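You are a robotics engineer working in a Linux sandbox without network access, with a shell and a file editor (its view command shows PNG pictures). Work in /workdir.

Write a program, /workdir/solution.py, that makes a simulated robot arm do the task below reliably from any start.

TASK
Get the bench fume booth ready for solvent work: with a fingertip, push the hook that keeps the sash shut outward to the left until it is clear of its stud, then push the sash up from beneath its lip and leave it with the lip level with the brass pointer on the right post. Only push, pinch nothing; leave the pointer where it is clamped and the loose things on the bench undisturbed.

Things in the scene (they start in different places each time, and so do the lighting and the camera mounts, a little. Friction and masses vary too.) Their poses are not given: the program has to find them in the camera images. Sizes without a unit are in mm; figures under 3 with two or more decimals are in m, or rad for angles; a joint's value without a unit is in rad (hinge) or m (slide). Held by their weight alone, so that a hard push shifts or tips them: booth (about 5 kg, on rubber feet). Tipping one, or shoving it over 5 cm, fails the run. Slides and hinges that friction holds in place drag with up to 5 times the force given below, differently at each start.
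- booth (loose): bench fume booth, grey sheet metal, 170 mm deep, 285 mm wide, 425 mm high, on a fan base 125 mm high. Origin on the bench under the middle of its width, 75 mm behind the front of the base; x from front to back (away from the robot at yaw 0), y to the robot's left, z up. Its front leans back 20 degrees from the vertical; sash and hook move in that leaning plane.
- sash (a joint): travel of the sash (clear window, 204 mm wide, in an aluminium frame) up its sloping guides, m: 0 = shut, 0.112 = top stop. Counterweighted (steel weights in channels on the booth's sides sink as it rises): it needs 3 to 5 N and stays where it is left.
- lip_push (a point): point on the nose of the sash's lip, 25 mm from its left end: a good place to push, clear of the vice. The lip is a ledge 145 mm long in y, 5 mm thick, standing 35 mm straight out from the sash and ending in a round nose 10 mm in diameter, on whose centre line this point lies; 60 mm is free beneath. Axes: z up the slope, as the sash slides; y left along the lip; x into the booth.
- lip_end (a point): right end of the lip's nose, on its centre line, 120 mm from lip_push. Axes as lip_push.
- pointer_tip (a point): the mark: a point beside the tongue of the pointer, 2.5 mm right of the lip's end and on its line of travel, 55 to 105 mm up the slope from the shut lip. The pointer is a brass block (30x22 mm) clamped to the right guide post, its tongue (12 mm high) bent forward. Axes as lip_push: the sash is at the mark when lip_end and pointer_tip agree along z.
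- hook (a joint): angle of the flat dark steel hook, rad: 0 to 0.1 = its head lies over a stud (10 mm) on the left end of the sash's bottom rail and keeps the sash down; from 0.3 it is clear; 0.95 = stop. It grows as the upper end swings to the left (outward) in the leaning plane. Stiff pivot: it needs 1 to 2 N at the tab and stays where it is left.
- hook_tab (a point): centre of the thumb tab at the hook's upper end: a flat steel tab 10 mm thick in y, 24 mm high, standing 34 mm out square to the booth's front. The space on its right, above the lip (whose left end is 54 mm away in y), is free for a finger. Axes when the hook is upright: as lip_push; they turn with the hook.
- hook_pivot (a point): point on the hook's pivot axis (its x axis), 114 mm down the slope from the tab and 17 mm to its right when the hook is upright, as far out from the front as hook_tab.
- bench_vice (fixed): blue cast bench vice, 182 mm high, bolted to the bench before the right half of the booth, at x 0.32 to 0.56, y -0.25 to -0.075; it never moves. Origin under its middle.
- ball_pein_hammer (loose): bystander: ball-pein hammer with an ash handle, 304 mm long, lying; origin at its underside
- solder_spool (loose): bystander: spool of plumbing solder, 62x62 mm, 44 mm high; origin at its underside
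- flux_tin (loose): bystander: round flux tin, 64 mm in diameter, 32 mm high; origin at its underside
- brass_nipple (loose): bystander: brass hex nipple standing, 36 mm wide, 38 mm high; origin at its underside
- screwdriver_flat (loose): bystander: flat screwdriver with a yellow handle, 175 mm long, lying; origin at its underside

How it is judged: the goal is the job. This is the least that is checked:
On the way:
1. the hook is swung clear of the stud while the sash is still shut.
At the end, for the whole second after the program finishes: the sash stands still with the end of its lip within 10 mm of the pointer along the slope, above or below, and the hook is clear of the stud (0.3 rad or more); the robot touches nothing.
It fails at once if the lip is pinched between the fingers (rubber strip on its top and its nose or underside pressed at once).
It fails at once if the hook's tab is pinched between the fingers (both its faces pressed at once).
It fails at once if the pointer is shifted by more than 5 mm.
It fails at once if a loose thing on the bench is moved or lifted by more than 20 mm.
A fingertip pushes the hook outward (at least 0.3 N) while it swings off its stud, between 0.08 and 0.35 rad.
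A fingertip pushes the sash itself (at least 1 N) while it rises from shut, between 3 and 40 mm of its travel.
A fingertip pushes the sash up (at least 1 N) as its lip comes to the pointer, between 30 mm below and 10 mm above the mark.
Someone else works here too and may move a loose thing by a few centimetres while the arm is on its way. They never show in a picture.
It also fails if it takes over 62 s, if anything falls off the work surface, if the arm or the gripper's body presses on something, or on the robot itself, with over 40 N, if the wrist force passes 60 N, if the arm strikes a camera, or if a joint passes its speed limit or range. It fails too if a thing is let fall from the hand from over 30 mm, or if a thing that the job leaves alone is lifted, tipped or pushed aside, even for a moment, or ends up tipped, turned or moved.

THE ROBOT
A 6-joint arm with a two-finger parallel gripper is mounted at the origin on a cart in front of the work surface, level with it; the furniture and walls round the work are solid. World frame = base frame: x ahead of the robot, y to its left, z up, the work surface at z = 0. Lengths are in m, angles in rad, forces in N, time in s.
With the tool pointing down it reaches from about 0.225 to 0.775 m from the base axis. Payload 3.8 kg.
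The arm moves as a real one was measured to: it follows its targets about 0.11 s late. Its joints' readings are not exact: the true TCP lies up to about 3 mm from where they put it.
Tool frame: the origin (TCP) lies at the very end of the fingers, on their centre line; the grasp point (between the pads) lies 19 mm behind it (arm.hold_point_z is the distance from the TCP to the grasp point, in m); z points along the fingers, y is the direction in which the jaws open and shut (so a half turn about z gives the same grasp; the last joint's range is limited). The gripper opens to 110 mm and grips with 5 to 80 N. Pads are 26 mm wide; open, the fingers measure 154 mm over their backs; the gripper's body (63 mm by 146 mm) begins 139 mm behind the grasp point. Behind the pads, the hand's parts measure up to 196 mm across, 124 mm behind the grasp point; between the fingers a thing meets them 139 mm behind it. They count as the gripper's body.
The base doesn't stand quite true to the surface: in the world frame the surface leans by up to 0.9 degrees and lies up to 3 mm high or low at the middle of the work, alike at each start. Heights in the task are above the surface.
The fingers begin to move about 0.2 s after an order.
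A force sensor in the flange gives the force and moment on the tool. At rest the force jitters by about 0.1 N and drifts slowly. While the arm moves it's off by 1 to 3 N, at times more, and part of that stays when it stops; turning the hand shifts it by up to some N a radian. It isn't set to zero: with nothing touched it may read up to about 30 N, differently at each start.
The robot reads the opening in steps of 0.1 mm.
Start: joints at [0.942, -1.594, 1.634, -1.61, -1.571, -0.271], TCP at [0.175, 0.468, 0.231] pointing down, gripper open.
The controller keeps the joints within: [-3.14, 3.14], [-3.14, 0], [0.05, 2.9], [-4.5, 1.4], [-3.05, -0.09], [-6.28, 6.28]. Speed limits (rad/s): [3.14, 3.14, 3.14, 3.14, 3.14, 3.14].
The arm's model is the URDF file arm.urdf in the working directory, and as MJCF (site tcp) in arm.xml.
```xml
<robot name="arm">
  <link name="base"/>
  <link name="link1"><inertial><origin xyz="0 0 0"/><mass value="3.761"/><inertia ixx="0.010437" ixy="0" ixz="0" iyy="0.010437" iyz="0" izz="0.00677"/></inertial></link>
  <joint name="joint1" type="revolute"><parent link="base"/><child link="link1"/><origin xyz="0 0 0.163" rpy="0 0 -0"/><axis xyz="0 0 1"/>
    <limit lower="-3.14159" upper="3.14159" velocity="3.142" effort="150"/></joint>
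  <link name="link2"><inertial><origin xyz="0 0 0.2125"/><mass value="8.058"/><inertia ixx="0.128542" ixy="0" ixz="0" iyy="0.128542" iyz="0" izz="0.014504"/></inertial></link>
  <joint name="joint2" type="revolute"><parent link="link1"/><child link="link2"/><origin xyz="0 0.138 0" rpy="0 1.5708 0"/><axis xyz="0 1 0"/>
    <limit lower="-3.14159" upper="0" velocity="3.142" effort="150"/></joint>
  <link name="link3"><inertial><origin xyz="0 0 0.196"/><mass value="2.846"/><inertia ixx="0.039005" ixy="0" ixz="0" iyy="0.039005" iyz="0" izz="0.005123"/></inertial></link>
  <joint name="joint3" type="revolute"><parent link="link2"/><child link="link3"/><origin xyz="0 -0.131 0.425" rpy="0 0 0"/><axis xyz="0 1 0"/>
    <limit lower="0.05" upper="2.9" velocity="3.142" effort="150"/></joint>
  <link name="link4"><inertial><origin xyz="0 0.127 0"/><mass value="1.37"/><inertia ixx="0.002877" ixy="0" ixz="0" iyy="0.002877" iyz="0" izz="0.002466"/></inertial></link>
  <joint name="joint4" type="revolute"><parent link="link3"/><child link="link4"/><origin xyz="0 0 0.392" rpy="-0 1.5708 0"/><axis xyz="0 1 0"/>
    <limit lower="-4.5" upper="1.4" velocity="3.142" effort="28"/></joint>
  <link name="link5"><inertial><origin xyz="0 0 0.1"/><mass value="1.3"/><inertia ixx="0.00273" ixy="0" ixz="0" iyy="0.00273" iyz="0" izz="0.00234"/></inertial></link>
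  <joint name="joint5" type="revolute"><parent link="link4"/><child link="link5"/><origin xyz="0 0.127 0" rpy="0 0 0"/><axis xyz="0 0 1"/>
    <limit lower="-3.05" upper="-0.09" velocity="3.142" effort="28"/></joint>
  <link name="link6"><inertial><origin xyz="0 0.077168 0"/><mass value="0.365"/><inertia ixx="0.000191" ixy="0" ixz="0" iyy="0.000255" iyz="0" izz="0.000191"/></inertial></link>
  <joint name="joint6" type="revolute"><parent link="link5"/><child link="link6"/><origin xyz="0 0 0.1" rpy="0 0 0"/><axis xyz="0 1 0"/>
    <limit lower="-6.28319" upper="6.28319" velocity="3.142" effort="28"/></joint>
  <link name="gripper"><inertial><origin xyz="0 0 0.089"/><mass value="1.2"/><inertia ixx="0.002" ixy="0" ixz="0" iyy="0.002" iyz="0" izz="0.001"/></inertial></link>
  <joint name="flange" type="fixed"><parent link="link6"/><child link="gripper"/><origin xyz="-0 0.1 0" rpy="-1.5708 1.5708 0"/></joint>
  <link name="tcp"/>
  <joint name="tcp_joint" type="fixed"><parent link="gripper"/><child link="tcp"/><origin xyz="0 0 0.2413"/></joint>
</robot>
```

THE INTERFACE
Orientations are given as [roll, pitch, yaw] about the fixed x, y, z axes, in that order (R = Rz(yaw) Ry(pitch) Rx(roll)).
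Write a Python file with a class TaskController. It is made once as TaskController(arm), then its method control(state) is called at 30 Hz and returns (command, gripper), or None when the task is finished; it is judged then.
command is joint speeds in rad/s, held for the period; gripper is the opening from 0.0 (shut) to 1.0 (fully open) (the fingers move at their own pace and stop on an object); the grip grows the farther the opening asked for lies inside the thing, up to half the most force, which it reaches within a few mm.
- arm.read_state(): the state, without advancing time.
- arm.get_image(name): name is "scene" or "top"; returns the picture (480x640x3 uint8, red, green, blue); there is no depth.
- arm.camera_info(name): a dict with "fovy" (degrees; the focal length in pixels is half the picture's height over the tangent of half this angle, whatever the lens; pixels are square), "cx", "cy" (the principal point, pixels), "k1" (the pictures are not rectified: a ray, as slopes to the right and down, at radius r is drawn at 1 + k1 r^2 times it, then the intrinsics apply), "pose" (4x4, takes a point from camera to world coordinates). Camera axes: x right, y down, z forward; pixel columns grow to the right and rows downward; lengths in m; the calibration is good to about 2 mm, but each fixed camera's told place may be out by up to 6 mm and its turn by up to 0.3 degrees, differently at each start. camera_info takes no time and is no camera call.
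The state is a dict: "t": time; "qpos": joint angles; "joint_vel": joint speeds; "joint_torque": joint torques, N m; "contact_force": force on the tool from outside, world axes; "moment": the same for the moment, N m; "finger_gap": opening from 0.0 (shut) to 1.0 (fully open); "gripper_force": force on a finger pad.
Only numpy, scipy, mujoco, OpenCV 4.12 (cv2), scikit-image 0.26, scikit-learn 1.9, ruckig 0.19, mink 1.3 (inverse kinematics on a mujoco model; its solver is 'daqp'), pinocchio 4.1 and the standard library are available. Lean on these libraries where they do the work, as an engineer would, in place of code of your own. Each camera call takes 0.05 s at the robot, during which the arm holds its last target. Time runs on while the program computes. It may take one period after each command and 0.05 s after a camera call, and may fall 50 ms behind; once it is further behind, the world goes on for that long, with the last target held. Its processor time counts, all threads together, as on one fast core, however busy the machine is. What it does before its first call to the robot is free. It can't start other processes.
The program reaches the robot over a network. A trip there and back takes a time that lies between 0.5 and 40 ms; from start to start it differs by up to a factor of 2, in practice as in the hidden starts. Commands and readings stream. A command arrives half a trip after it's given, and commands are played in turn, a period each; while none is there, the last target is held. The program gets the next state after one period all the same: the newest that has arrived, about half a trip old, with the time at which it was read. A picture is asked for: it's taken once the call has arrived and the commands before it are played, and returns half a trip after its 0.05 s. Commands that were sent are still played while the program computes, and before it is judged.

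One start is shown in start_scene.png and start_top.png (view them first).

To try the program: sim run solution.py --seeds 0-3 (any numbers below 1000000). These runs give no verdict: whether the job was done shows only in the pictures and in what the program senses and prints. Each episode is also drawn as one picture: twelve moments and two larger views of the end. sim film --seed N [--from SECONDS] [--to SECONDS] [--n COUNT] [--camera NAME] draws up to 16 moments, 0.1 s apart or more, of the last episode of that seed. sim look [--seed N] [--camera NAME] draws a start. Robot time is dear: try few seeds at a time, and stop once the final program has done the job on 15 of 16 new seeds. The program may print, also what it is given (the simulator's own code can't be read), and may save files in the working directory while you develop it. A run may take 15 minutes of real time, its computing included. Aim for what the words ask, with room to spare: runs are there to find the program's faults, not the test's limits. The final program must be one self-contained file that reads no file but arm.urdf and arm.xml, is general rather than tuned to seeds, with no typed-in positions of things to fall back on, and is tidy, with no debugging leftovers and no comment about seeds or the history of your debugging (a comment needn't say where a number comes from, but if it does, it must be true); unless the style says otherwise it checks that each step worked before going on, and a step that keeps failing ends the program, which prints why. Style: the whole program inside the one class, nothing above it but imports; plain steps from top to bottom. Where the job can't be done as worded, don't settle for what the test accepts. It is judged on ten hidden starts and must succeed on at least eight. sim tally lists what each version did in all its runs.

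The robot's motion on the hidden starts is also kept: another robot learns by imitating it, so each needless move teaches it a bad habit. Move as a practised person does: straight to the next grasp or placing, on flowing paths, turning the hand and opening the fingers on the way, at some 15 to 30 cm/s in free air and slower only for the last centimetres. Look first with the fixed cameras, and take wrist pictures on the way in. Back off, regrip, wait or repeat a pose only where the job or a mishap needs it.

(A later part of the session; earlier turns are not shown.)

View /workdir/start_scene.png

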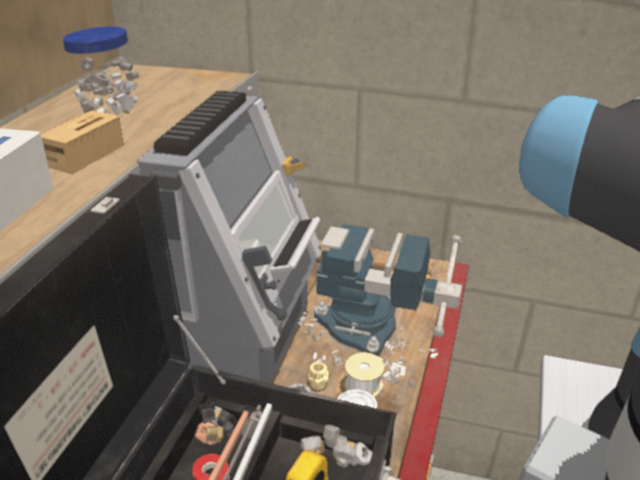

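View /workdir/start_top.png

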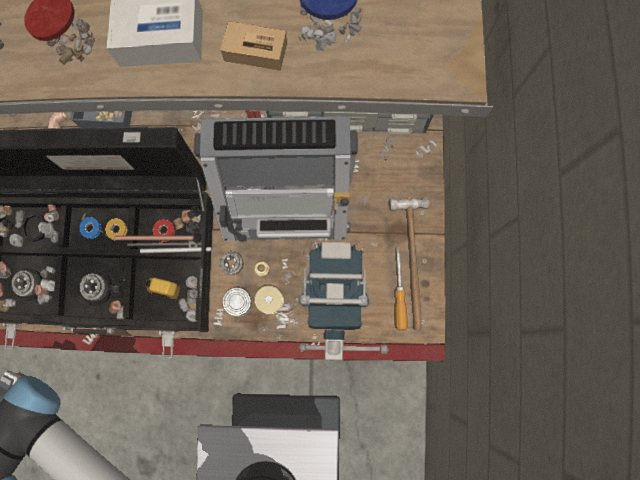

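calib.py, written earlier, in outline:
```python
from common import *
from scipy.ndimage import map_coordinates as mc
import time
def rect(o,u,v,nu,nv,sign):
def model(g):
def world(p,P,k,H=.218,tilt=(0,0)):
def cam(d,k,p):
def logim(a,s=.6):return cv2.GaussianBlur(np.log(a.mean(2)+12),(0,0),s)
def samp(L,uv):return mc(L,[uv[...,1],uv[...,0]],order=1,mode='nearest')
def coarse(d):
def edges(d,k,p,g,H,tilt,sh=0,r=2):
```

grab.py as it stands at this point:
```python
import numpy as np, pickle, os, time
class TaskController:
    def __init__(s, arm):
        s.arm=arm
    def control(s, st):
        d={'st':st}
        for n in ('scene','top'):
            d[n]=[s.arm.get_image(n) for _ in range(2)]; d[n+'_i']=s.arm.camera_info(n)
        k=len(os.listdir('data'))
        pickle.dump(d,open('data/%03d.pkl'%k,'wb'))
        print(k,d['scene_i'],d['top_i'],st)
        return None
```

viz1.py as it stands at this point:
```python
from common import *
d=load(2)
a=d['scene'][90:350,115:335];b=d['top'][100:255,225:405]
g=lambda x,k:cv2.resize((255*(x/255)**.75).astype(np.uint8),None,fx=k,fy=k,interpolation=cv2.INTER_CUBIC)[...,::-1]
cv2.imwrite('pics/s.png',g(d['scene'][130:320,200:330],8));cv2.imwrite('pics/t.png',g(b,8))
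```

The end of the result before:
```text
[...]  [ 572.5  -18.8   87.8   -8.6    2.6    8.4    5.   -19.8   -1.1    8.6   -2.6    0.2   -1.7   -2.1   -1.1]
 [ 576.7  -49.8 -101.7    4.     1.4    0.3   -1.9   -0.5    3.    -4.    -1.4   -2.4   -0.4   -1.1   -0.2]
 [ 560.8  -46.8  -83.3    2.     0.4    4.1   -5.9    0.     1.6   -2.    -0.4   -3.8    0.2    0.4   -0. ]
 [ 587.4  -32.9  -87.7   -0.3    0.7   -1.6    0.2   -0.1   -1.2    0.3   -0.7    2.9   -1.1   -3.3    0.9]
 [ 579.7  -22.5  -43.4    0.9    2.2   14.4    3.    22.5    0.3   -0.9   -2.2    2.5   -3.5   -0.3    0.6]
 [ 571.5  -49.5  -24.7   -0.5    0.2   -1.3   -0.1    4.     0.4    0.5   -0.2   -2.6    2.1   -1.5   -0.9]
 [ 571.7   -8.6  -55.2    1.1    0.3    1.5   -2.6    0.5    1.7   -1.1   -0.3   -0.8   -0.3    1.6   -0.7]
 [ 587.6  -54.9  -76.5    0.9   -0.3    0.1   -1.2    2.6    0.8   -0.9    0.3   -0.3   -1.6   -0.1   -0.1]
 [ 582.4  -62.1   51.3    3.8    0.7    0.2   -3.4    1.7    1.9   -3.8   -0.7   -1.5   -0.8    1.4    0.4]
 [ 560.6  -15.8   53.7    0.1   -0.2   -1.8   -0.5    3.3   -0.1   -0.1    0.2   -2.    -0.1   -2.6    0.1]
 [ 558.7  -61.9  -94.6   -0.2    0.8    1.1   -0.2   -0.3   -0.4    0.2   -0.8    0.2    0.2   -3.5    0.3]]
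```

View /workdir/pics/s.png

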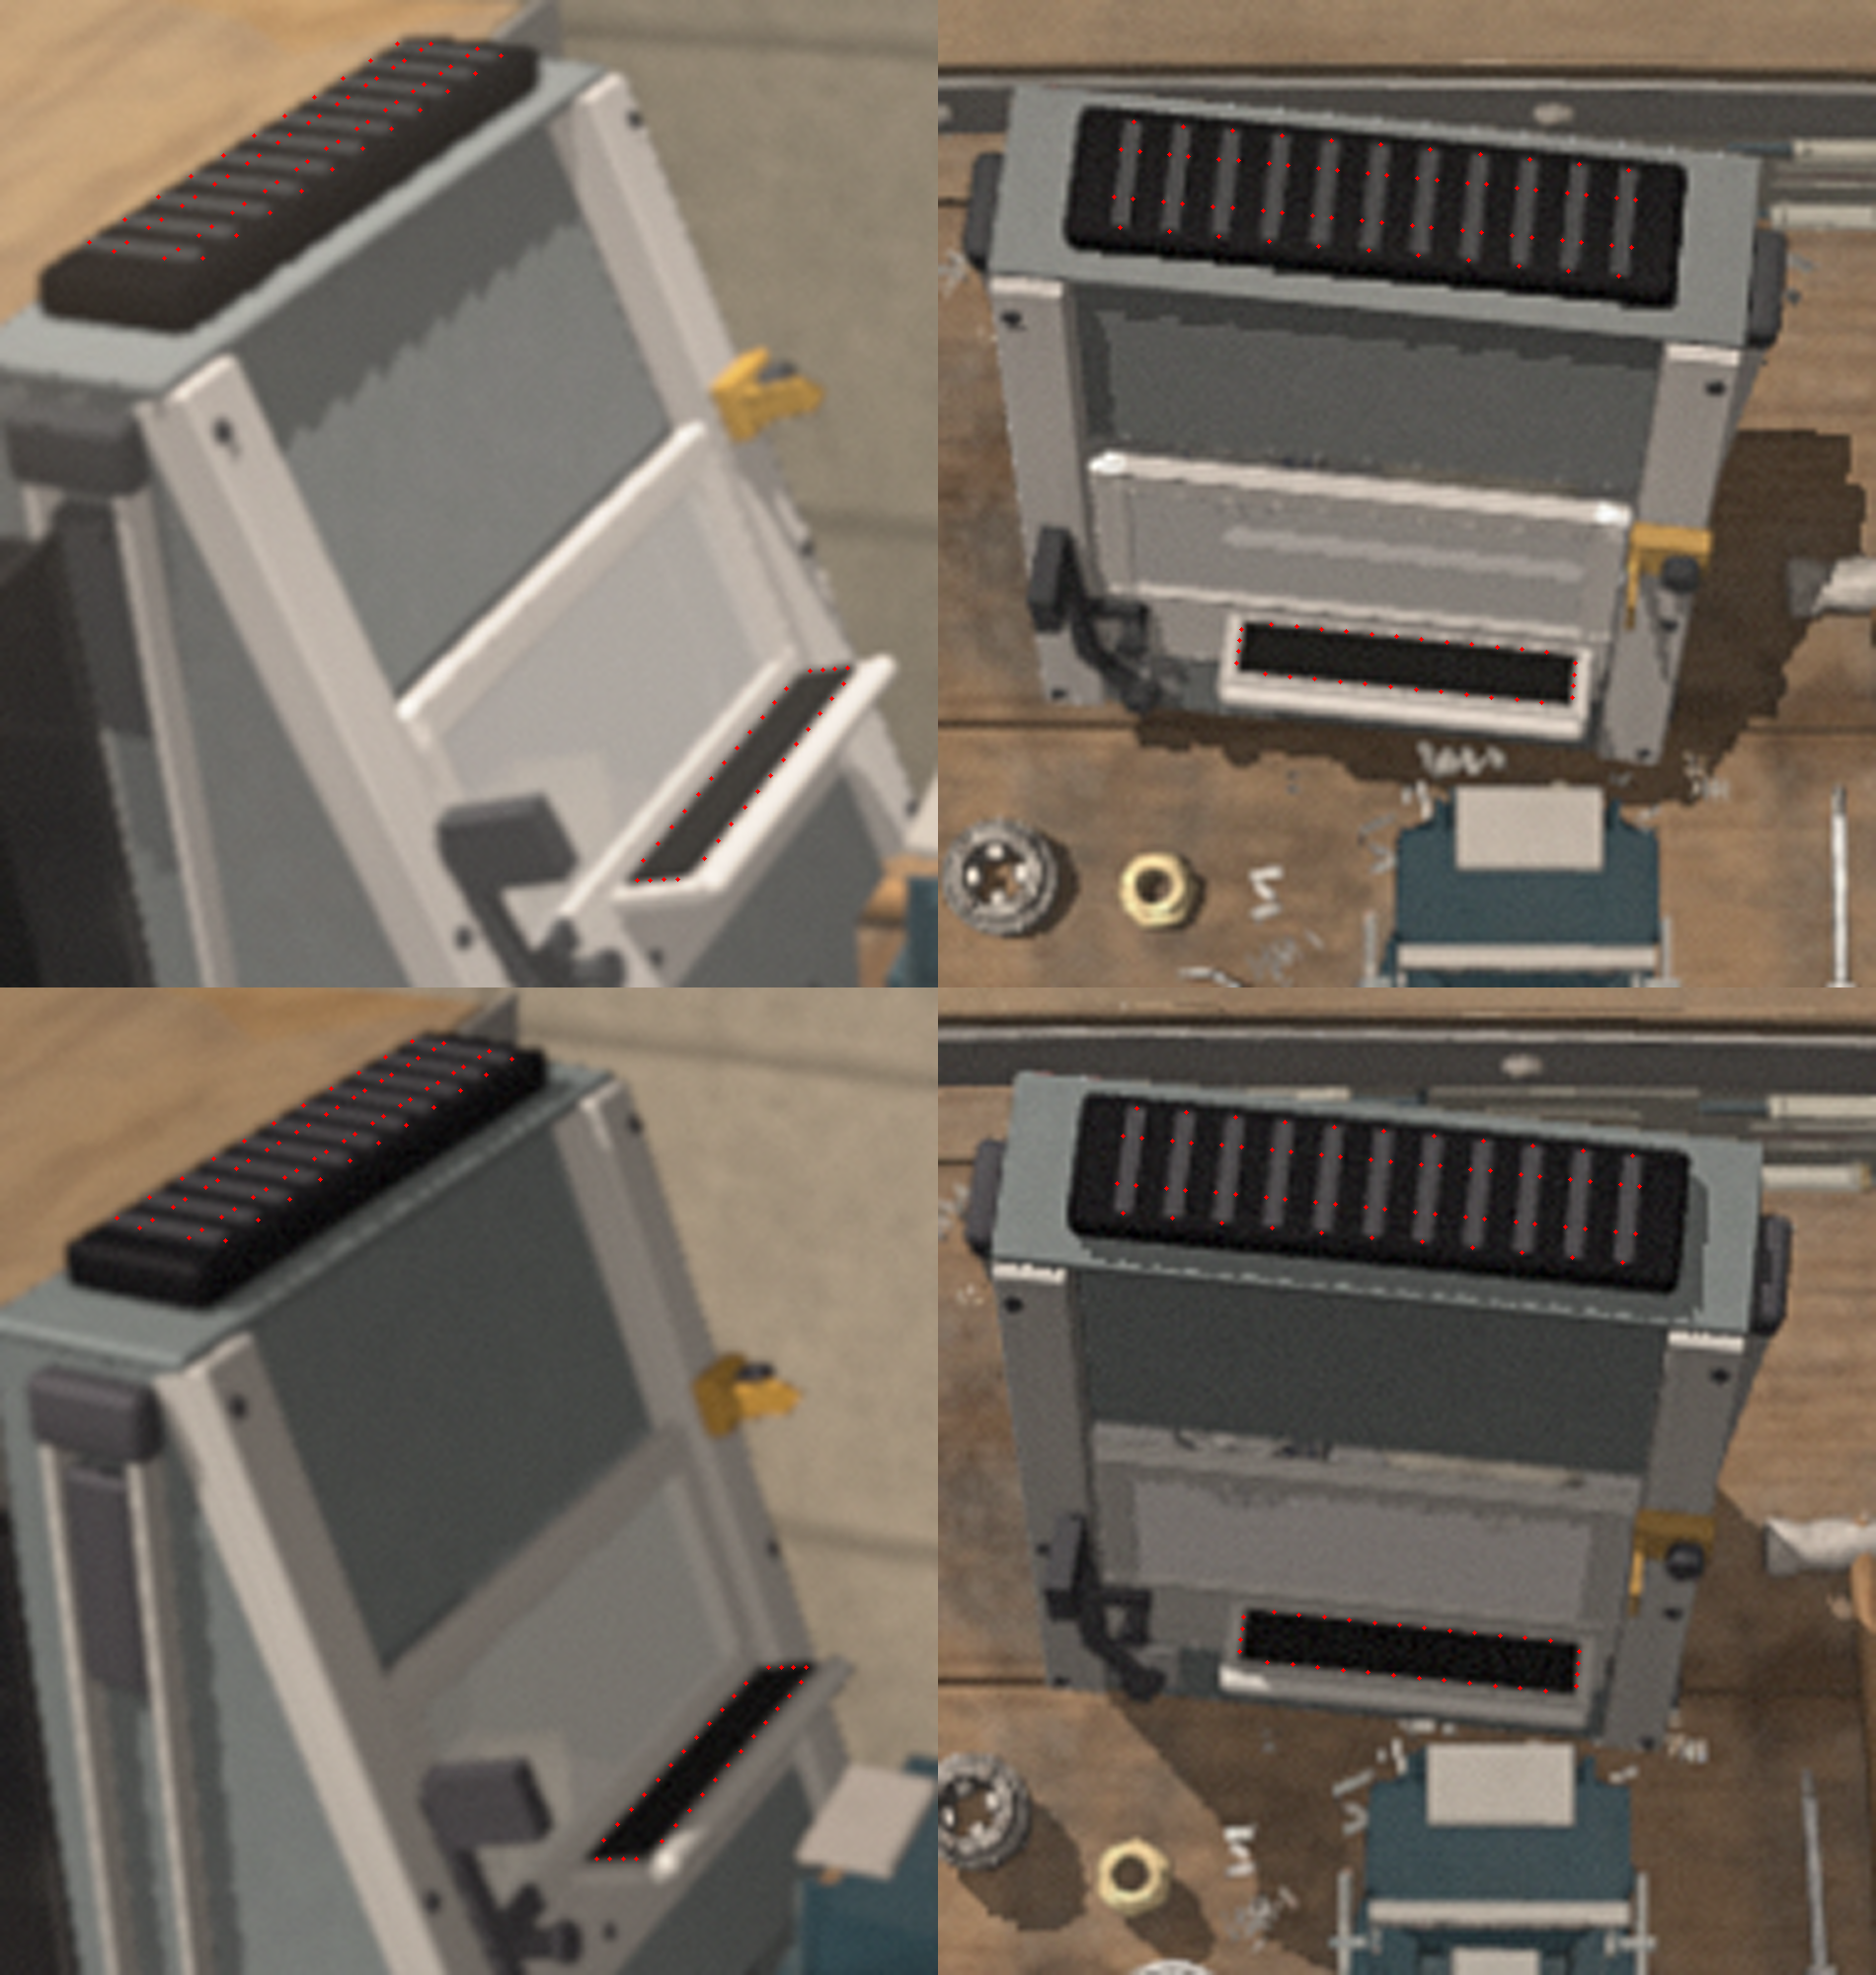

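```bash
cd /workdir; cat > calib2.py <<'E'
from calib import *
from scipy.optimize._numdiff import approx_derivative as ad,group_columns as gc
np.set_printoptions(linewidth=200,suppress=True)
def screws(G):
    x,y,zt,zm,zb=G[14:19];c=G[8]
    return np.array([[x,c+y,zt],[x,c-y,zt],[x,c+y,zm],[x,c+y,zb],[x,c-y,zm]])@LEAN.T/1000
def blobs(d,k,u,r):
    I=np.log(d[('scene','top')[k]].mean(2)+12);B=cv2.GaussianBlur(I,(0,0),2)-cv2.GaussianBlur(I,(0,0),.8)
    S=np.mgrid[-r:r+.1:.25,-r:r+.1:.25].reshape(2,-1).T;v=samp(B,u[:,None]+S);w=np.clip(v-.7*v.max(1,keepdims=True),0,None)+1e-9
    return u+w@S/w.sum(1)[:,None]
Ds=[load(i) for i in range(12)];_,ps=pickle.load(open('cal.pkl','rb'));ps[:,3:]=0
G=np.r_[9,31,3.5,4,66.5,121.5,159,206.5,-26.2,17,3.2,217,8,0,29,123.5,197,36,-68]
ps[1,:2]=.564,-.012;ps[5,:2]=.58,-.017
def shift(d,k,p):
    P,D,N=model(G);n=(32,None)[k];P=P[:n];N=N[:n];L=logim(d[('scene','top')[k]],.8)
    f=lambda Q:proj(cam(d,k,p),world(p,Q,0,G[11]/1000,G[12:14]/1000));a=f(P+.003*N);b=f(P-.003*N);s=np.repeat(f(screws(G)),4,0)
    a=np.r_[a,s+np.tile([[3,0],[-3,0],[0,3],[0,-3]],(5,1))];b=np.r_[b,s]
    S=np.mgrid[-12:12:.5,-12:12:.5].reshape(2,-1).T[:,None];s=np.clip(samp(L,a+S)-samp(L,b+S),-.5,.5).mean(1);return S[s.argmax(),0]
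for it in range(4):
    E=[]
    for d,p in zip(Ds,ps):
        e=[]
        for k in(0,1):
            sh=shift(d,k,p) if it==0 else 0
            a=edges(d,k,p,G[:11],G[11]/1000,G[12:14]/1000,sh);a[2][32:]&=k==1
            e.append((*a,blobs(d,k,proj(cam(d,k,p),world(p,screws(G),k,G[11]/1000,G[12:14]/1000))+sh,2.5 if it==0 else 2)))
        E.append(e)
    def res(z):
        G=z[:19];P=model(G)[0];r=[];Sc=screws(G)
        for d,p,e in zip(Ds,z[19:].reshape(-1,15),E):
            for k in(0,1):
                f=lambda P:proj(cam(d,k,p),world(p,P,k,G[11]/1000,G[12:14]/1000))
                r.append(((f(P)-e[k][0])*e[k][1]).sum(1)*e[k][2]/.6);r.append((f(Sc)-e[k][3])[:(5,2)[k]].ravel()/.3)
            r.append(p[3:]/.003)
        r.append([(G[0]-9)*10,(G[2]-3.5)*10]);return np.concatenate(r)
    z=np.r_[G,ps.ravel()];n=(len(res(z))-2)//12;S=np.zeros((12*n+2,len(z)));S[:,:19]=1
    for i in range(12):S[i*n:i*n+n,19+15*i:34+15*i]=1
    gr=gc(S);r=least_squares(res,z,jac=lambda z:ad(res,z,sparsity=(S,gr)).toarray(),loss='soft_l1',x_scale='jac',max_nfev=15)
    G=r.x[:19];ps=r.x[19:].reshape(-1,15);print(G.round(2),r.fun[:-2].reshape(12,-1).std(1).round(2))
print((ps*1000).round(1));pickle.dump((G,ps),open('cal2.pkl','wb'))
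d=dict(Ds[2]);p=ps[2];d['scene_i'],d['top_i']=cam(d,0,p),cam(d,1,p)
R=(Rot.from_rotvec([*G[12:14]/1000,0])*Rot.from_euler('z',p[2])).as_matrix()@LEAN
for n,s,t in[('noseL',(620,972),(483,1042)),('noseR',(900,622),(1068,1100)),('rootL',(455,990),(497,915)),('tongue',(800,180),(1143,940)),('blockTL',(618,175),(1150,772)),('blockTR',(700,106),(1277,782)),('tabtop fl',(350,850),(175,895)),('tabtop bl',(172,882),(195,775)),('stud',(460,1115),(337,965)),('pivot',(535,1350),(350,1045)),('postTL',)][:-1]:
    P,e=tri(d,(np.array(s)+.5)/8-.5+[200,130],(np.array(t)+.5)/8-.5+[225,100]);print(n,((P-[*p[:2],G[11]/1000])@R*1000).round(1),e.round(1))
E
OMP_NUM_THREADS=1 python3 calib2.py
```

```text
[  8.72  31.1    3.38   4.6   66.54 121.42 159.34 207.17 -25.93  17.03   3.07 217.05   7.46  -2.2   29.19 123.3  196.39  35.92 -68.91] [0.74 0.77 0.47 0.46 0.37 0.43 0.51 0.47 0.46 0.5  0.46 0.41]
[  9.    30.98   3.5    5.1   66.59 123.75 161.59 204.42 -25.43  17.03   3.03 219.8    6.93 -11.03  31.12 122.89 195.72  35.3  -69.75] [0.57 0.32 0.31 0.29 0.28 0.31 0.29 0.29 0.29 0.34 0.27 0.33]
[  9.    30.99   3.5    5.11  66.61 123.76 161.58 204.39 -25.39  17.03   3.03 219.88   7.18 -10.89  31.17 122.89 195.62  35.25 -69.77] [0.56 0.33 0.32 0.29 0.28 0.33 0.3  0.29 0.29 0.35 0.27 0.33]
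[  9.    30.99   3.5    5.11  66.62 123.76 161.59 204.37 -25.38  17.03   3.03 219.89   7.18 -10.89  31.18 122.89 195.62  35.25 -69.78] [0.55 0.33 0.32 0.3  0.28 0.33 0.3  0.29 0.29 0.35 0.27 0.33]
[[ 548.6  -61.6   15.9   -0.9   -1.5    0.8    2.2    2.    -0.     0.9    1.5   -0.7    2.7    0.8   -0.7]
 [ 565.2  -18.9   89.2   -2.6    3.5    2.2   -3.6    1.    -0.8    2.6   -3.5    0.8   -1.4   -1.    -0.7]
 [ 576.5  -49.5 -100.3    4.     0.9   -1.    -1.4   -2.     2.1   -4.    -0.9   -1.2   -0.5   -0.7    0.2]
 [ 559.8  -45.7  -82.     2.1   -0.3    4.    -4.     0.     0.6   -2.1    0.3   -2.7    0.4    1.3    0.8]
 [ 586.4  -32.   -86.3   -0.3    0.3   -1.3    2.6   -0.7   -2.5    0.3   -0.3    4.2   -0.9   -2.4    2.1]
 [ 583.3  -16.4  -44.4   -1.4   -0.5   -0.4    2.5    0.3   -2.5    1.4    0.5    3.8   -0.8   -1.     0.9]
 [ 571.3  -48.9  -23.9   -1.4    0.    -1.9    1.     1.8   -0.3    1.4   -0.    -1.9    2.4   -0.6   -0.7]
 [ 571.2   -7.7  -55.4    0.3   -0.2    1.4   -1.    -0.3    1.7   -0.3    0.2   -0.2    0.2    2.8   -1.4]
 [ 588.   -54.6  -74.6    0.8   -0.9   -1.7   -1.3    1.2    0.7   -0.8    0.9    1.    -1.7    0.    -0.2]
 [ 582.4  -61.4   53.6    4.     0.6    0.3   -1.9    0.6    0.9   -4.    -0.6   -0.6   -0.6    1.4    1.3]
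 [ 560.1  -14.3   54.5   -0.2   -0.8   -0.3    2.8    3.3   -0.1    0.2    0.8   -1.6    0.7   -1.8   -0. ]
 [ 558.1  -61.2  -93.9   -0.6    0.2   -0.3    0.8   -1.5   -1.1    0.6   -0.2    0.9    0.4   -2.7    0.6]]
noseL [-2.1 23.2  3.6] [-0.2 -0.   0.1  0.3]
noseR [   0.9 -119.2    0.2] [ 0.  0. -0. -0.]
rootL [33.9 24.5  4.7] [-0. -0.  0.  0.]
tongue [  -9.2 -129.7   95.7] [ 0.  0. -0. -0.]
blockTL [  29.7 -127.8  105.5] [ 0.  0. -0. -0.]
blockTR [  26.  -157.6  107.7] [-1.3 -0.2  0.4  1.4]
tabtop fl [-10.9  92.   71. ] [-0.9 -0.1  0.4  1.2]
tabtop bl [25.2 93.8 70.2] [ 0.1  0.  -0.  -0.1]
stud [16.3 61.5 -0.7] [-0.7 -0.1  0.3  0.9]
pivot [ 23.4  61.6 -53.1] [-0.6 -0.1  0.2  0.8]
```

```bash
cd /workdir; cat > solution.py <<'E'
import cv2
import mink
import mujoco
import numpy as np
from scipy.ndimage import map_coordinates
from scipy.optimize import least_squares
from scipy.spatial.transform import Rotation, Slerp


class TaskController:
    """Swings the booth's hook aside and raises its sash to the pointer, with the fingers shut.

    Points on the booth are in m in the "front" frame: origin at lip_push with the sash shut,
    x into the booth, y to the left, z up the slope. Sizes that the task does not give were
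    triangulated from the two cameras.
    """

    DT = 1 / 30
    TRIES = 3

    # The booth's shape.
    LEAN = np.radians(20)
    LIP_HEIGHT = 0.220                              # shut lip above the bench
    GRILLE = np.array([0.1427, -0.0254, 0.2044])    # middle of the slats from the lip, level axes
    SCREWS = np.array([[31.2, 97.5, 195.6], [31.2, -148.3, 195.6], [31.2, 97.5, 35.3],
                       [31.2, 97.5, -69.8], [31.2, -148.3, 35.3]]) / 1000
    PIVOT = np.array([0.0, 0.062, -0.054])
    TONGUE_Y = -0.129

    # The pushes.
    PITCH = np.radians(30)      # fingers below the horizontal; keeps the wrist clear of the shoulder
    FINGER_SIDE = 0.016         # from the TCP to where the tab meets the finger's back
    FINGER_TOP = 0.019          # from the TCP up to the middle of the nose resting on the fingers
    HOOK_GOAL = 0.55
    HOOK_CLEAR = 0.38
    FAST, NEAR, PUSH = 0.28, 0.16, 0.07     # m/s

    class Failure(Exception):
        """Ends the program; the message says why."""

    def __init__(self, arm):
        self.model = mujoco.MjModel.from_xml_path("arm.xml")
        self.config = mink.Configuration(self.model)
        self.tcp_task = mink.FrameTask("tcp", "site", position_cost=1.0, orientation_cost=0.3)
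        self.limits = [mink.ConfigurationLimit(self.model)]
        self.lean = Rotation.from_euler("y", self.LEAN).as_matrix()
        self.strip, self.slats = self.booth_edges()
        self.arm = arm
        self.cameras = {name: arm.camera_info(name) for name in ("scene", "top")}
        self.steps = self.job()

    def control(self, state):
        self.state = state
        try:
            return next(self.steps), 0.0
        except StopIteration:
            return None
        except self.Failure as reason:
            print("Stopped:", reason)
            return None

    # ------------------------------------------------------------------ the job

    def job(self):
        self.config.update(np.array(self.state["qpos"]))
        self.find_booth()
        self.find_pointer()
        yield from self.swing_hook()
        yield from self.raise_sash()
        print("Done.")

    def swing_hook(self):
        """Puts the fingertips beside the tab and sweeps it left; ends in front of the lip."""
        beside = self.finger_at_tab(0.0) - [0, 0.012, 0]
        before_tab = beside - [0.060, 0, 0]
        before_lip = [-0.027, 0.0, -0.031]
        for _ in range(self.TRIES):
            yield from self.move([(before_tab, self.FAST)])
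            self.look_again()
            arc = [(self.finger_at_tab(a), self.PUSH) for a in np.linspace(0, self.HOOK_GOAL, 5)]
            swept = arc[-1][0]
            free = yield from self.move(
                [(before_tab, self.NEAR), (beside, 0.12), *arc, (swept, None),
                 (swept + [-0.037, -0.022, -0.004], 0.12), (before_lip, self.NEAR)], max_force=22)
            if not free:
                print("The fingers met something hard on the way to the hook.")
                yield from self.back_out()
                continue
            angle = self.hook_angle(self.look_again())
            print(f"Hook at {angle:.2f} rad.")
            if angle >= self.HOOK_CLEAR:
                return
        raise self.Failure("the hook could not be swung clear of its stud")

    def raise_sash(self):
        """Slides the fingertips under the lip, lifts it to the pointer and draws back."""
        depth, sash = 0.014, 0.0
        height = self.mark - self.FINGER_TOP
        for _ in range(self.TRIES):
            under = sash - 0.031
            free = yield from self.move(
                [([-0.027, 0, under], self.NEAR), ([depth, 0, under], 0.10),
                 ([depth, 0, under + 0.016], 0.05), ([depth, 0, height - 0.010], 0.09),
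                 ([depth, 0, height], 0.04)], max_force=35)
            sash = yield from self.sash_travel()
            if free and 0.003 < self.mark - sash < 0.015:
                height += self.mark - sash
                yield from self.move([([depth, 0, height], 0.04)], max_force=35)
                sash = yield from self.sash_travel()
            print(f"Lip {1000 * (sash - self.mark):+.1f} mm from the pointer.")
            yield from self.back_out(drop=0.008)
            if abs(sash - self.mark) <= 0.006:
                return
            if sash > self.mark:
                raise self.Failure("the lip went past the pointer")
            self.find_booth(sash)
        raise self.Failure("the sash could not be raised to the pointer")

    def finger_at_tab(self, angle):
        """Where the TCP is while the finger touches the tab's lower right edge at this hook angle."""
        edge = self.PIVOT + Rotation.from_euler("x", -angle).apply([0, 0.012, 0.102])
        return edge + [0.010, -self.FINGER_SIDE, 0.005]

    # ------------------------------------------------------------------ motion

    def move(self, waypoints, max_force=20):
        """Glides through (front-frame point, speed) pairs with rounded corners, turning the hand
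        on the way. A speed of None dwells just long enough to reach the point uncut.
        Returns False, having stopped, if the force on the hand changes by more than max_force."""
        start = self.config.get_transform_frame_to_world("tcp", "site")
        points, times = [start.translation()], [0.0]
        for point, speed in waypoints:
            point = self.to_world(point)
            duration = np.linalg.norm(point - points[-1]) / speed if speed else 0.12
            points.append(point)
            times.append(times[-1] + max(duration, 1e-6))
        ticks = np.arange(0, times[-1] + self.DT, self.DT)
        path = np.column_stack([np.interp(ticks, times, column) for column in np.transpose(points)]
                               + [np.linspace(0, 1, len(ticks))])
        long_way = np.linalg.norm(points[-1] - points[0]) > 0.25
        window = np.hanning(17 if long_way else 10)[1:-1]
        path = np.pad(path, ((len(window) - 2, len(window) - 1), (0, 0)), mode="edge")
        path = np.column_stack([np.convolve(column, window / window.sum(), "valid") for column in path.T])
        hand = Rotation.from_euler("ZY", [self.pose[5], np.pi / 2 + self.PITCH])
        turn = Slerp([0, 1], Rotation.concatenate([Rotation.from_matrix(start.rotation().as_matrix()), hand]))

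        rest_force = np.array(self.state["contact_force"])
        for position, rotation in zip(path[:, :3], turn(path[:, 3].clip(0, 1)).as_matrix()):
            if np.linalg.norm(self.state["contact_force"] - rest_force) > max_force:
                return False
            yield self.joint_speeds(position, rotation)
        return True

    def joint_speeds(self, position, rotation):
        """The command that brings the arm's target to this TCP pose in one period."""
        before = self.config.q.copy()
        self.tcp_task.set_target(mink.SE3.from_rotation_and_translation(mink.SO3.from_matrix(rotation), position))
        for _ in range(2):
            speeds = mink.solve_ik(self.config, [self.tcp_task], self.DT, "daqp", damping=1e-6, limits=self.limits)
            self.config.integrate_inplace(speeds, self.DT)
        speeds = (self.config.q - before) / self.DT
        speeds /= max(1.0, np.abs(speeds).max() / 2.0)
        self.config.update(before + speeds * self.DT)
        return speeds

    def back_out(self, drop=0.0):
        """Draws the fingers straight out of the booth's front, first lowering them by drop."""
        tcp = self.config.get_transform_frame_to_world("tcp", "site").translation()
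        x, y, z = (tcp - self.pose[:3]) @ self.front_axes(self.pose)
        yield from self.move([([x, y, z - drop], 0.08), ([min(x, -0.045), y, z - drop], self.NEAR)],
                             max_force=np.inf)

    # ------------------------------------------------------------------ finding things

    def find_booth(self, sash=0.0):
        """Fits the booth to both pictures. Sets pose: the shut lip's place, the booth's roll, pitch
        and yaw, then for each camera the shift that makes up for the error in its told pose."""
        for _ in range(self.TRIES):
            self.pictures = {name: self.arm.get_image(name) for name in self.cameras}
            greys = {name: self.grey(picture) for name, picture in self.pictures.items()}
            pose = self.find_grille(greys["top"])
            shifts = {name: self.best_shift(name, greys[name], pose, sash, 14)[0] for name in greys}
            for _ in range(2):
                seen = {name: self.snap(name, greys[name], pose, sash, shifts[name]) for name in greys}
                pose = least_squares(self.misfit, pose, args=(seen, sash), loss="soft_l1",
                                     x_scale=0.01, max_nfev=6).x
                shifts = dict.fromkeys(greys, 0.0)
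            misfit = np.abs(self.misfit(pose, seen, sash))
            if np.mean(misfit < 2) > 0.8 and misfit[-9:].max() < 4:
                self.pose = pose
                print(f"Lip at {pose[:3].round(3)}, booth turned {np.degrees(pose[5]):.1f} degrees.")
                return
        raise self.Failure("the booth was not found in the pictures")

    def find_grille(self, grey):
        """A first pose, from matching the slatted grille in the top picture laid flat at its height."""
        cell = 0.003
        xs, ys = np.arange(0.45, 0.95, cell), np.arange(-0.40, 0.30, cell)
        plane = np.stack(np.meshgrid(xs, ys, self.LIP_HEIGHT + self.GRILLE[2], indexing="ij"), -1)
        pixels = self.project("top", plane[:, :, 0]).astype(np.float32)
        flat = cv2.remap(np.log(grey), pixels, None, cv2.INTER_LINEAR, borderMode=cv2.BORDER_REPLICATE)
        u, v = np.mgrid[-16:17, -40:41] * cell
        matches = []
        for yaw in np.radians(np.arange(-18, 19, 1.5)):
            x, y = u * np.cos(yaw) + v * np.sin(yaw), v * np.cos(yaw) - u * np.sin(yaw)
            box = (abs(x + 0.002) < 0.025) & (abs(y) < 0.104)
            slats = (abs(x) < 0.019) & (abs(y) < 0.089) & (np.cos(2 * np.pi * y / 0.017) > 0.4)
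            template = (1.0 - box + 0.6 * slats).astype(np.float32)
            _, score, _, (j, i) = cv2.minMaxLoc(cv2.matchTemplate(flat, template, cv2.TM_CCOEFF_NORMED))
            matches.append((score, xs[i + 16], ys[j + 40], yaw))
        _, x, y, yaw = max(matches)
        offset = Rotation.from_euler("z", yaw).apply(self.GRILLE)
        return np.r_[x - offset[0], y - offset[1], self.LIP_HEIGHT, 0, 0, yaw, np.zeros(6)]

    def find_pointer(self):
        """Sets mark: the travel at which the brass tongue stands out most from what is above and below it."""
        red, green, blue = cv2.split(self.pictures["scene"].astype(np.float32))
        brass = (np.minimum(red, 1.3 * green) - blue) / (red + 10)
        travels = np.arange(0.045, 0.115, 0.0005)

        def band(heights):
            points = np.array([[x, self.TONGUE_Y, z] for x in np.linspace(-0.002, 0.010, 5) for z in heights])
            return self.sample(brass, self.pixels("scene", self.pose, points + self.up(travels))).mean(1)

        score = band([-0.005, -0.003, 0.003, 0.005]) - band([-0.009, -0.007, 0.007, 0.009])
        if score.max() < 0.08:
            raise self.Failure("the brass pointer was not found")
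        self.mark = travels[score.argmax()]
        print(f"Pointer {1000 * self.mark:.1f} mm up the slope.")

    def look_again(self):
        """Takes a scene picture, finds the booth anew if it has been moved, and returns the picture in grey."""
        grey = self.grey(self.arm.get_image("scene"))
        shift, contrast = self.best_shift("scene", grey, self.pose, 0.0, 5)
        if np.linalg.norm(shift) > 1.5 or contrast < 0.25:
            print("The booth has moved.")
            self.find_booth()
        return grey

    def hook_angle(self, grey):
        """The angle at which the hook's shank is darkest against its two sides."""
        angles = np.arange(0, 0.96, 0.01)
        turns = Rotation.from_euler("x", -angles).as_matrix()
        shank = np.array([[0.022, 0.017, z] for z in np.linspace(0.035, 0.095, 12)])
        middle = self.pixels("scene", self.pose, self.PIVOT + shank @ turns.transpose(0, 2, 1))
        along = middle[:, -1:] - middle[:, :1]
        across = 4.5 * along[..., ::-1] * [1, -1] / np.linalg.norm(along, axis=-1, keepdims=True)
        sides = np.minimum(self.sample(grey, middle + across), self.sample(grey, middle - across))
        return angles[np.log(sides / self.sample(grey, middle)).clip(-0.3, 0.3).mean(1).argmax()]

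    def sash_travel(self):
        """Lets the arm catch up with its target, then reads the sash's travel from the lip's black strip."""
        for _ in range(3):
            yield np.zeros(6)
        grey = self.grey(self.arm.get_image("scene"))
        travels = np.arange(-0.004, 0.118, 0.0005)
        points, normals = self.marks("scene", self.pose, 0.0)
        count = len(self.strip[0])
        points = self.pixels("scene", self.pose, self.strip[0] + self.up(travels))
        score = self.contrast(grey, points, normals[:count], 1.0)
        if score.max() < 0.15:
            raise self.Failure("the lip was not found")
        return travels[score.argmax()]

    # ------------------------------------------------------------------ the booth's edges in a picture

    def booth_edges(self):
        """Points on the outlines of the lip's strip and of the grille's slats, each with the
        edge's direction and the direction from dark to light."""
        def outline(middle, u, v, counts, outward):
            rows = [(middle + side * b + t * a, a / np.linalg.norm(a), outward * side * b / np.linalg.norm(b))
                    for a, b, count in ((u, v, counts[0]), (v, u, counts[1]))
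                    for side in (-1, 1) for t in 0.9 * ((2 * np.arange(count) + 1) / count - 1)]
            return np.array(rows).transpose(1, 0, 2)

        strip = outline(np.array([0.020, -0.0475, 0.0043]), np.array([0, 0.0666, 0]),
                        np.array([0.011, 0, 0.0008]), (12, 4), 1)
        slats = [outline(self.GRILLE + [0, 0.01703 * k, 0], np.array([0.0189, 0, 0]),
                         np.array([0, 0.003, 0]), (2, 1), -1) for k in range(-5, 6)]
        return strip, np.concatenate(slats, axis=1) @ self.lean

    def edges(self, name, sash):
        """The edges a camera resolves; the slats run together in the scene picture."""
        strip = self.strip.copy()
        strip[0, :, 2] += sash
        return np.concatenate([strip, self.slats], axis=1) if name == "top" else strip

    def mark_pixels(self, name, pose, sash):
        """Where those edges, and four points on the rim of each screw in view, should be."""
        screws = self.SCREWS[:2] if name == "top" else self.SCREWS
        edges = self.edges(name, sash)[0]
        pixels = self.pixels(name, pose, np.vstack([edges, screws]))
        rims = pixels[len(edges):, None] + 1.4 * np.array([[1, 0], [-1, 0], [0, 1], [0, -1]])
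        return np.vstack([pixels[:len(edges)], rims.reshape(-1, 2)])

    def marks(self, name, pose, sash):
        """Those pixels, and at each the unit normal from dark to light."""
        points, along, to_light = self.edges(name, sash)
        pixels = self.mark_pixels(name, pose, sash)
        here = pixels[:len(points)]
        normals = (self.pixels(name, pose, points + 0.001 * along) - here)[:, ::-1] * [1, -1]
        normals *= np.sum(normals * (self.pixels(name, pose, points + 0.001 * to_light) - here), 1, keepdims=True)
        rims = pixels[len(points):].reshape(-1, 4, 2)
        normals = np.vstack([normals, (rims - rims.mean(1, keepdims=True)).reshape(-1, 2)])
        return pixels, normals / np.linalg.norm(normals, axis=1, keepdims=True)

    def best_shift(self, name, grey, pose, sash, reach):
        """The shift in pixels that lays the marks best on the picture, and their contrast there."""
        pixels, normals = self.marks(name, pose, sash)
        shifts = np.mgrid[-reach:reach + 1, -reach:reach + 1].reshape(2, -1).T
        score = self.contrast(grey, pixels + shifts[:, None], normals, 1.4)
        return shifts[score.argmax()], score.max()

    def snap(self, name, grey, pose, sash, shift):
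        """Slides each mark along its normal to the steepest rise in brightness."""
        pixels, normals = self.marks(name, pose, sash)
        steps = np.arange(-2.5, 2.51, 0.25)
        profiles = self.sample(grey, (pixels + shift)[:, None] + steps[:, None] * normals[:, None])
        rise = profiles[:, 4:] - profiles[:, :-4]
        weights = (rise - 0.6 * rise.max(1, keepdims=True)).clip(1e-9)
        offsets = weights @ steps[2:-2] / weights.sum(1)
        return pixels + shift + offsets[:, None] * normals, normals

    def misfit(self, pose, seen, sash):
        """Errors in standard deviations: the marks, then the bench's height and lean and the cameras' shifts."""
        errors = [np.sum((self.mark_pixels(name, pose, sash) - pixels) * normals, 1) / 0.5
                  for name, (pixels, normals) in seen.items()]
        return np.concatenate(errors + [[(pose[2] - self.LIP_HEIGHT) / 0.001], pose[3:5] / 0.01, pose[6:] / 0.004])

    def contrast(self, grey, pixels, normals, reach):
        ratio = self.sample(grey, pixels + reach * normals) / self.sample(grey, pixels - reach * normals)
        return np.log(ratio).clip(-0.7, 0.7).mean(-1)

    # ------------------------------------------------------------------ geometry and pictures

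    def front_axes(self, pose):
        return Rotation.from_euler("XYZ", pose[3:6]).as_matrix() @ self.lean

    def to_world(self, point):
        return self.pose[:3] + self.front_axes(self.pose) @ point

    def pixels(self, name, pose, points):
        shift = pose[6:9] if name == "scene" else pose[9:12]
        return self.project(name, pose[:3] + shift + points @ self.front_axes(pose).T)

    def project(self, name, points):
        camera = self.cameras[name]
        frame = np.asarray(camera["pose"])
        local = (points - frame[:3, 3]) @ frame[:3, :3]
        rays = local[..., :2] / local[..., 2:]
        rays = rays * (1 + camera["k1"] * np.sum(rays ** 2, -1, keepdims=True))
        return rays * 240 / np.tan(np.radians(camera["fovy"]) / 2) + [camera["cx"], camera["cy"]]

    @staticmethod
    def up(travels):
        return travels[:, None, None] * np.array([0, 0, 1.0])

    @staticmethod
    def grey(picture):
        return cv2.GaussianBlur(cv2.cvtColor(picture, cv2.COLOR_RGB2GRAY).astype(np.float32), (0, 0), 0.6) + 12

    @staticmethod
    def sample(image, pixels):
        return map_coordinates(image, [pixels[..., 1], pixels[..., 0]], order=1, mode="nearest")
E
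cat > off.py <<'E'
import pickle,numpy as np,time,cv2,glob
from solution import TaskController as T
np.set_printoptions(linewidth=200,suppress=True)
class A:
    def __init__(s,d):s.d=d
    def camera_info(s,n):return s.d[n+'_i']
    def get_image(s,n):return s.d[n][0]
if __name__=='__main__':
  G,ps=pickle.load(open('cal2.pkl','rb'));o=[]
  for i in range(12):
    d=pickle.load(open('data/%03d.pkl'%i,'rb'));c=T(A(d));t=time.process_time();c.find_booth();c.find_pointer();t=time.process_time()-t
    g=c.grey(d['scene'][1]);c.state=d['st']
    try:list(iter(lambda it=c.sash_travel():next(it),0)) if 0 else None
    except:pass
    it=c.sash_travel()
    try:
        while 1:next(it)
    except StopIteration as e:s=e.value
    print('  ',i,round(t,3),((c.pose[:2]-ps[i,:2])*1000).round(1),(c.pose[2:]*1000).round(1),c.best_shift('scene',g,c.pose,0,5),c.hook_angle(g),s)
    u=c.pixels('scene',c.pose,np.array([[x,c.TONGUE_Y,c.mark+z] for x,z in[(-.009,0),(0,.006),(0,-.006),(.015,.006),(.015,-.006)]]));a=(u[0]-[30,20]).astype(int)
    im=cv2.resize(d['scene'][0][a[1]:a[1]+40,a[0]:a[0]+40],None,fx=8,fy=8,interpolation=cv2.INTER_CUBIC)
    for q in u:cv2.circle(im,tuple(((q-a+.5)*8-.5).round().astype(int)),2,(255,0,0),-1)
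    o.append(im)
  cv2.imwrite('pics/s.png',np.vstack([np.hstack(o[i:i+4]) for i in(0,4,8)])[...,::-1])
E
OMP_NUM_THREADS=1 python3 off.py
```

View /workdir/pics/s.png

```text
Lip at [ 0.549 -0.067  0.22 ], booth turned 1.3 degrees.
Pointer 61.0 mm up the slope.
   0 0.121 [ 0.1 -5.3] [219.7   3.2  -4.2  22.3   2.2   2.6   0.4  -0.3  -0.3  -1.4] (array([0, 0]), np.float32(0.5124306)) 0.19 -0.0005
Lip at [ 0.563 -0.015  0.219], booth turned 4.7 degrees.
Pointer 71.5 mm up the slope.
   1 0.097 [-2.6  4.3] [218.8   1.7  -5.3  82.5   5.   -1.7  -0.6  -0.7   1.1  -2.5] (array([0, 0]), np.float32(0.46362513)) 0.1 -0.0005
Lip at [ 0.575 -0.048  0.22 ], booth turned -5.8 degrees.
Pointer 96.5 mm up the slope.
   2 0.099 [-1.1  1.7] [ 220.1    6.8   -6.  -101.7   -6.2    0.2    0.9    4.5   -0.1   -1.3] (array([0, 0]), np.float32(0.55408263)) 0.12 -0.0005
Lip at [ 0.56  -0.045  0.22 ], booth turned -4.8 degrees.
Pointer 87.0 mm up the slope.
   3 0.102 [0.6 0.9] [219.9   7.3 -12.  -83.1  -3.1   1.7  -6.9   3.1  -1.7   2.9] (array([0, 0]), np.float32(0.5727333)) 0.12 0.0
Lip at [ 0.586 -0.033  0.22 ], booth turned -4.9 degrees.
Pointer 87.5 mm up the slope.
   4 0.111 [-0.  -0.9] [220.4   7.5  -5.8 -86.1   2.2  -1.1   1.9  -2.7   1.6  -7.7] (array([0, 0]), np.float32(0.57668746)) 0.07 -0.0005
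Lip at [ 0.582 -0.017  0.22 ], booth turned -2.7 degrees.
Pointer 59.0 mm up the slope.
   5 0.102 [-1.8 -0.9] [220.1   3.9  -3.5 -47.4   5.5  -1.1   1.8  -1.3   0.5  -0.2] (array([0, 0]), np.float32(0.557215)) 0.16 -0.0005
Lip at [ 0.57  -0.052  0.22 ], booth turned -1.5 degrees.
Pointer 105.5 mm up the slope.
   6 0.075 [-1.4 -3.2] [220.4   0.5  -1.8 -26.1   4.4   0.5   1.6  -0.6   0.2  -0.7] (array([0, 0]), np.float32(0.51690114)) 0.14 -0.0005
Lip at [ 0.572 -0.008  0.22 ], booth turned -3.2 degrees.
Pointer 72.0 mm up the slope.
   7 0.09 [ 1.2 -0.2] [220.3   5.5 -13.9 -55.5  -2.5  -0.   -3.    2.5   0.    0.3] (array([0, 0]), np.float32(0.56108785)) 0.18 -0.0005
Lip at [ 0.588 -0.053  0.22 ], booth turned -4.2 degrees.
Pointer 82.0 mm up the slope.
   8 0.1 [-0.2  1.8] [220.    9.8 -11.3 -73.8  -0.9   0.3   1.5   0.9  -0.3  -1. ] (array([0, 0]), np.float32(0.54887253)) 0.11 0.0
Lip at [ 0.584 -0.062  0.219], booth turned 2.9 degrees.
Pointer 92.5 mm up the slope.
   9 0.098 [ 1.9 -0.2] [219.3   2.9  -5.9  50.1  -5.2  -1.2  -2.5   4.5   0.8  -1.5] (array([0, 0]), np.float32(0.500553)) 0.14 -0.0005
Lip at [ 0.56  -0.016  0.22 ], booth turned 3.0 degrees.
Pointer 100.5 mm up the slope.
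   10 0.088 [-0.3 -2.1] [220.3   4.2  -7.9  52.9   3.   -0.1   2.2  -2.3   0.1   2.2] (array([0, 0]), np.float32(0.5639596)) 0.12 -0.0005
Lip at [ 0.555 -0.062  0.22 ], booth turned -5.9 degrees.
Pointer 99.0 mm up the slope.
   11 0.089 [-3.4 -0.7] [ 219.6   -0.    -1.3 -103.6    4.2    0.6    0.8   -0.3    0.3   -1.3] (array([0, 0]), np.float32(0.5416269)) 0.05 0.0
```

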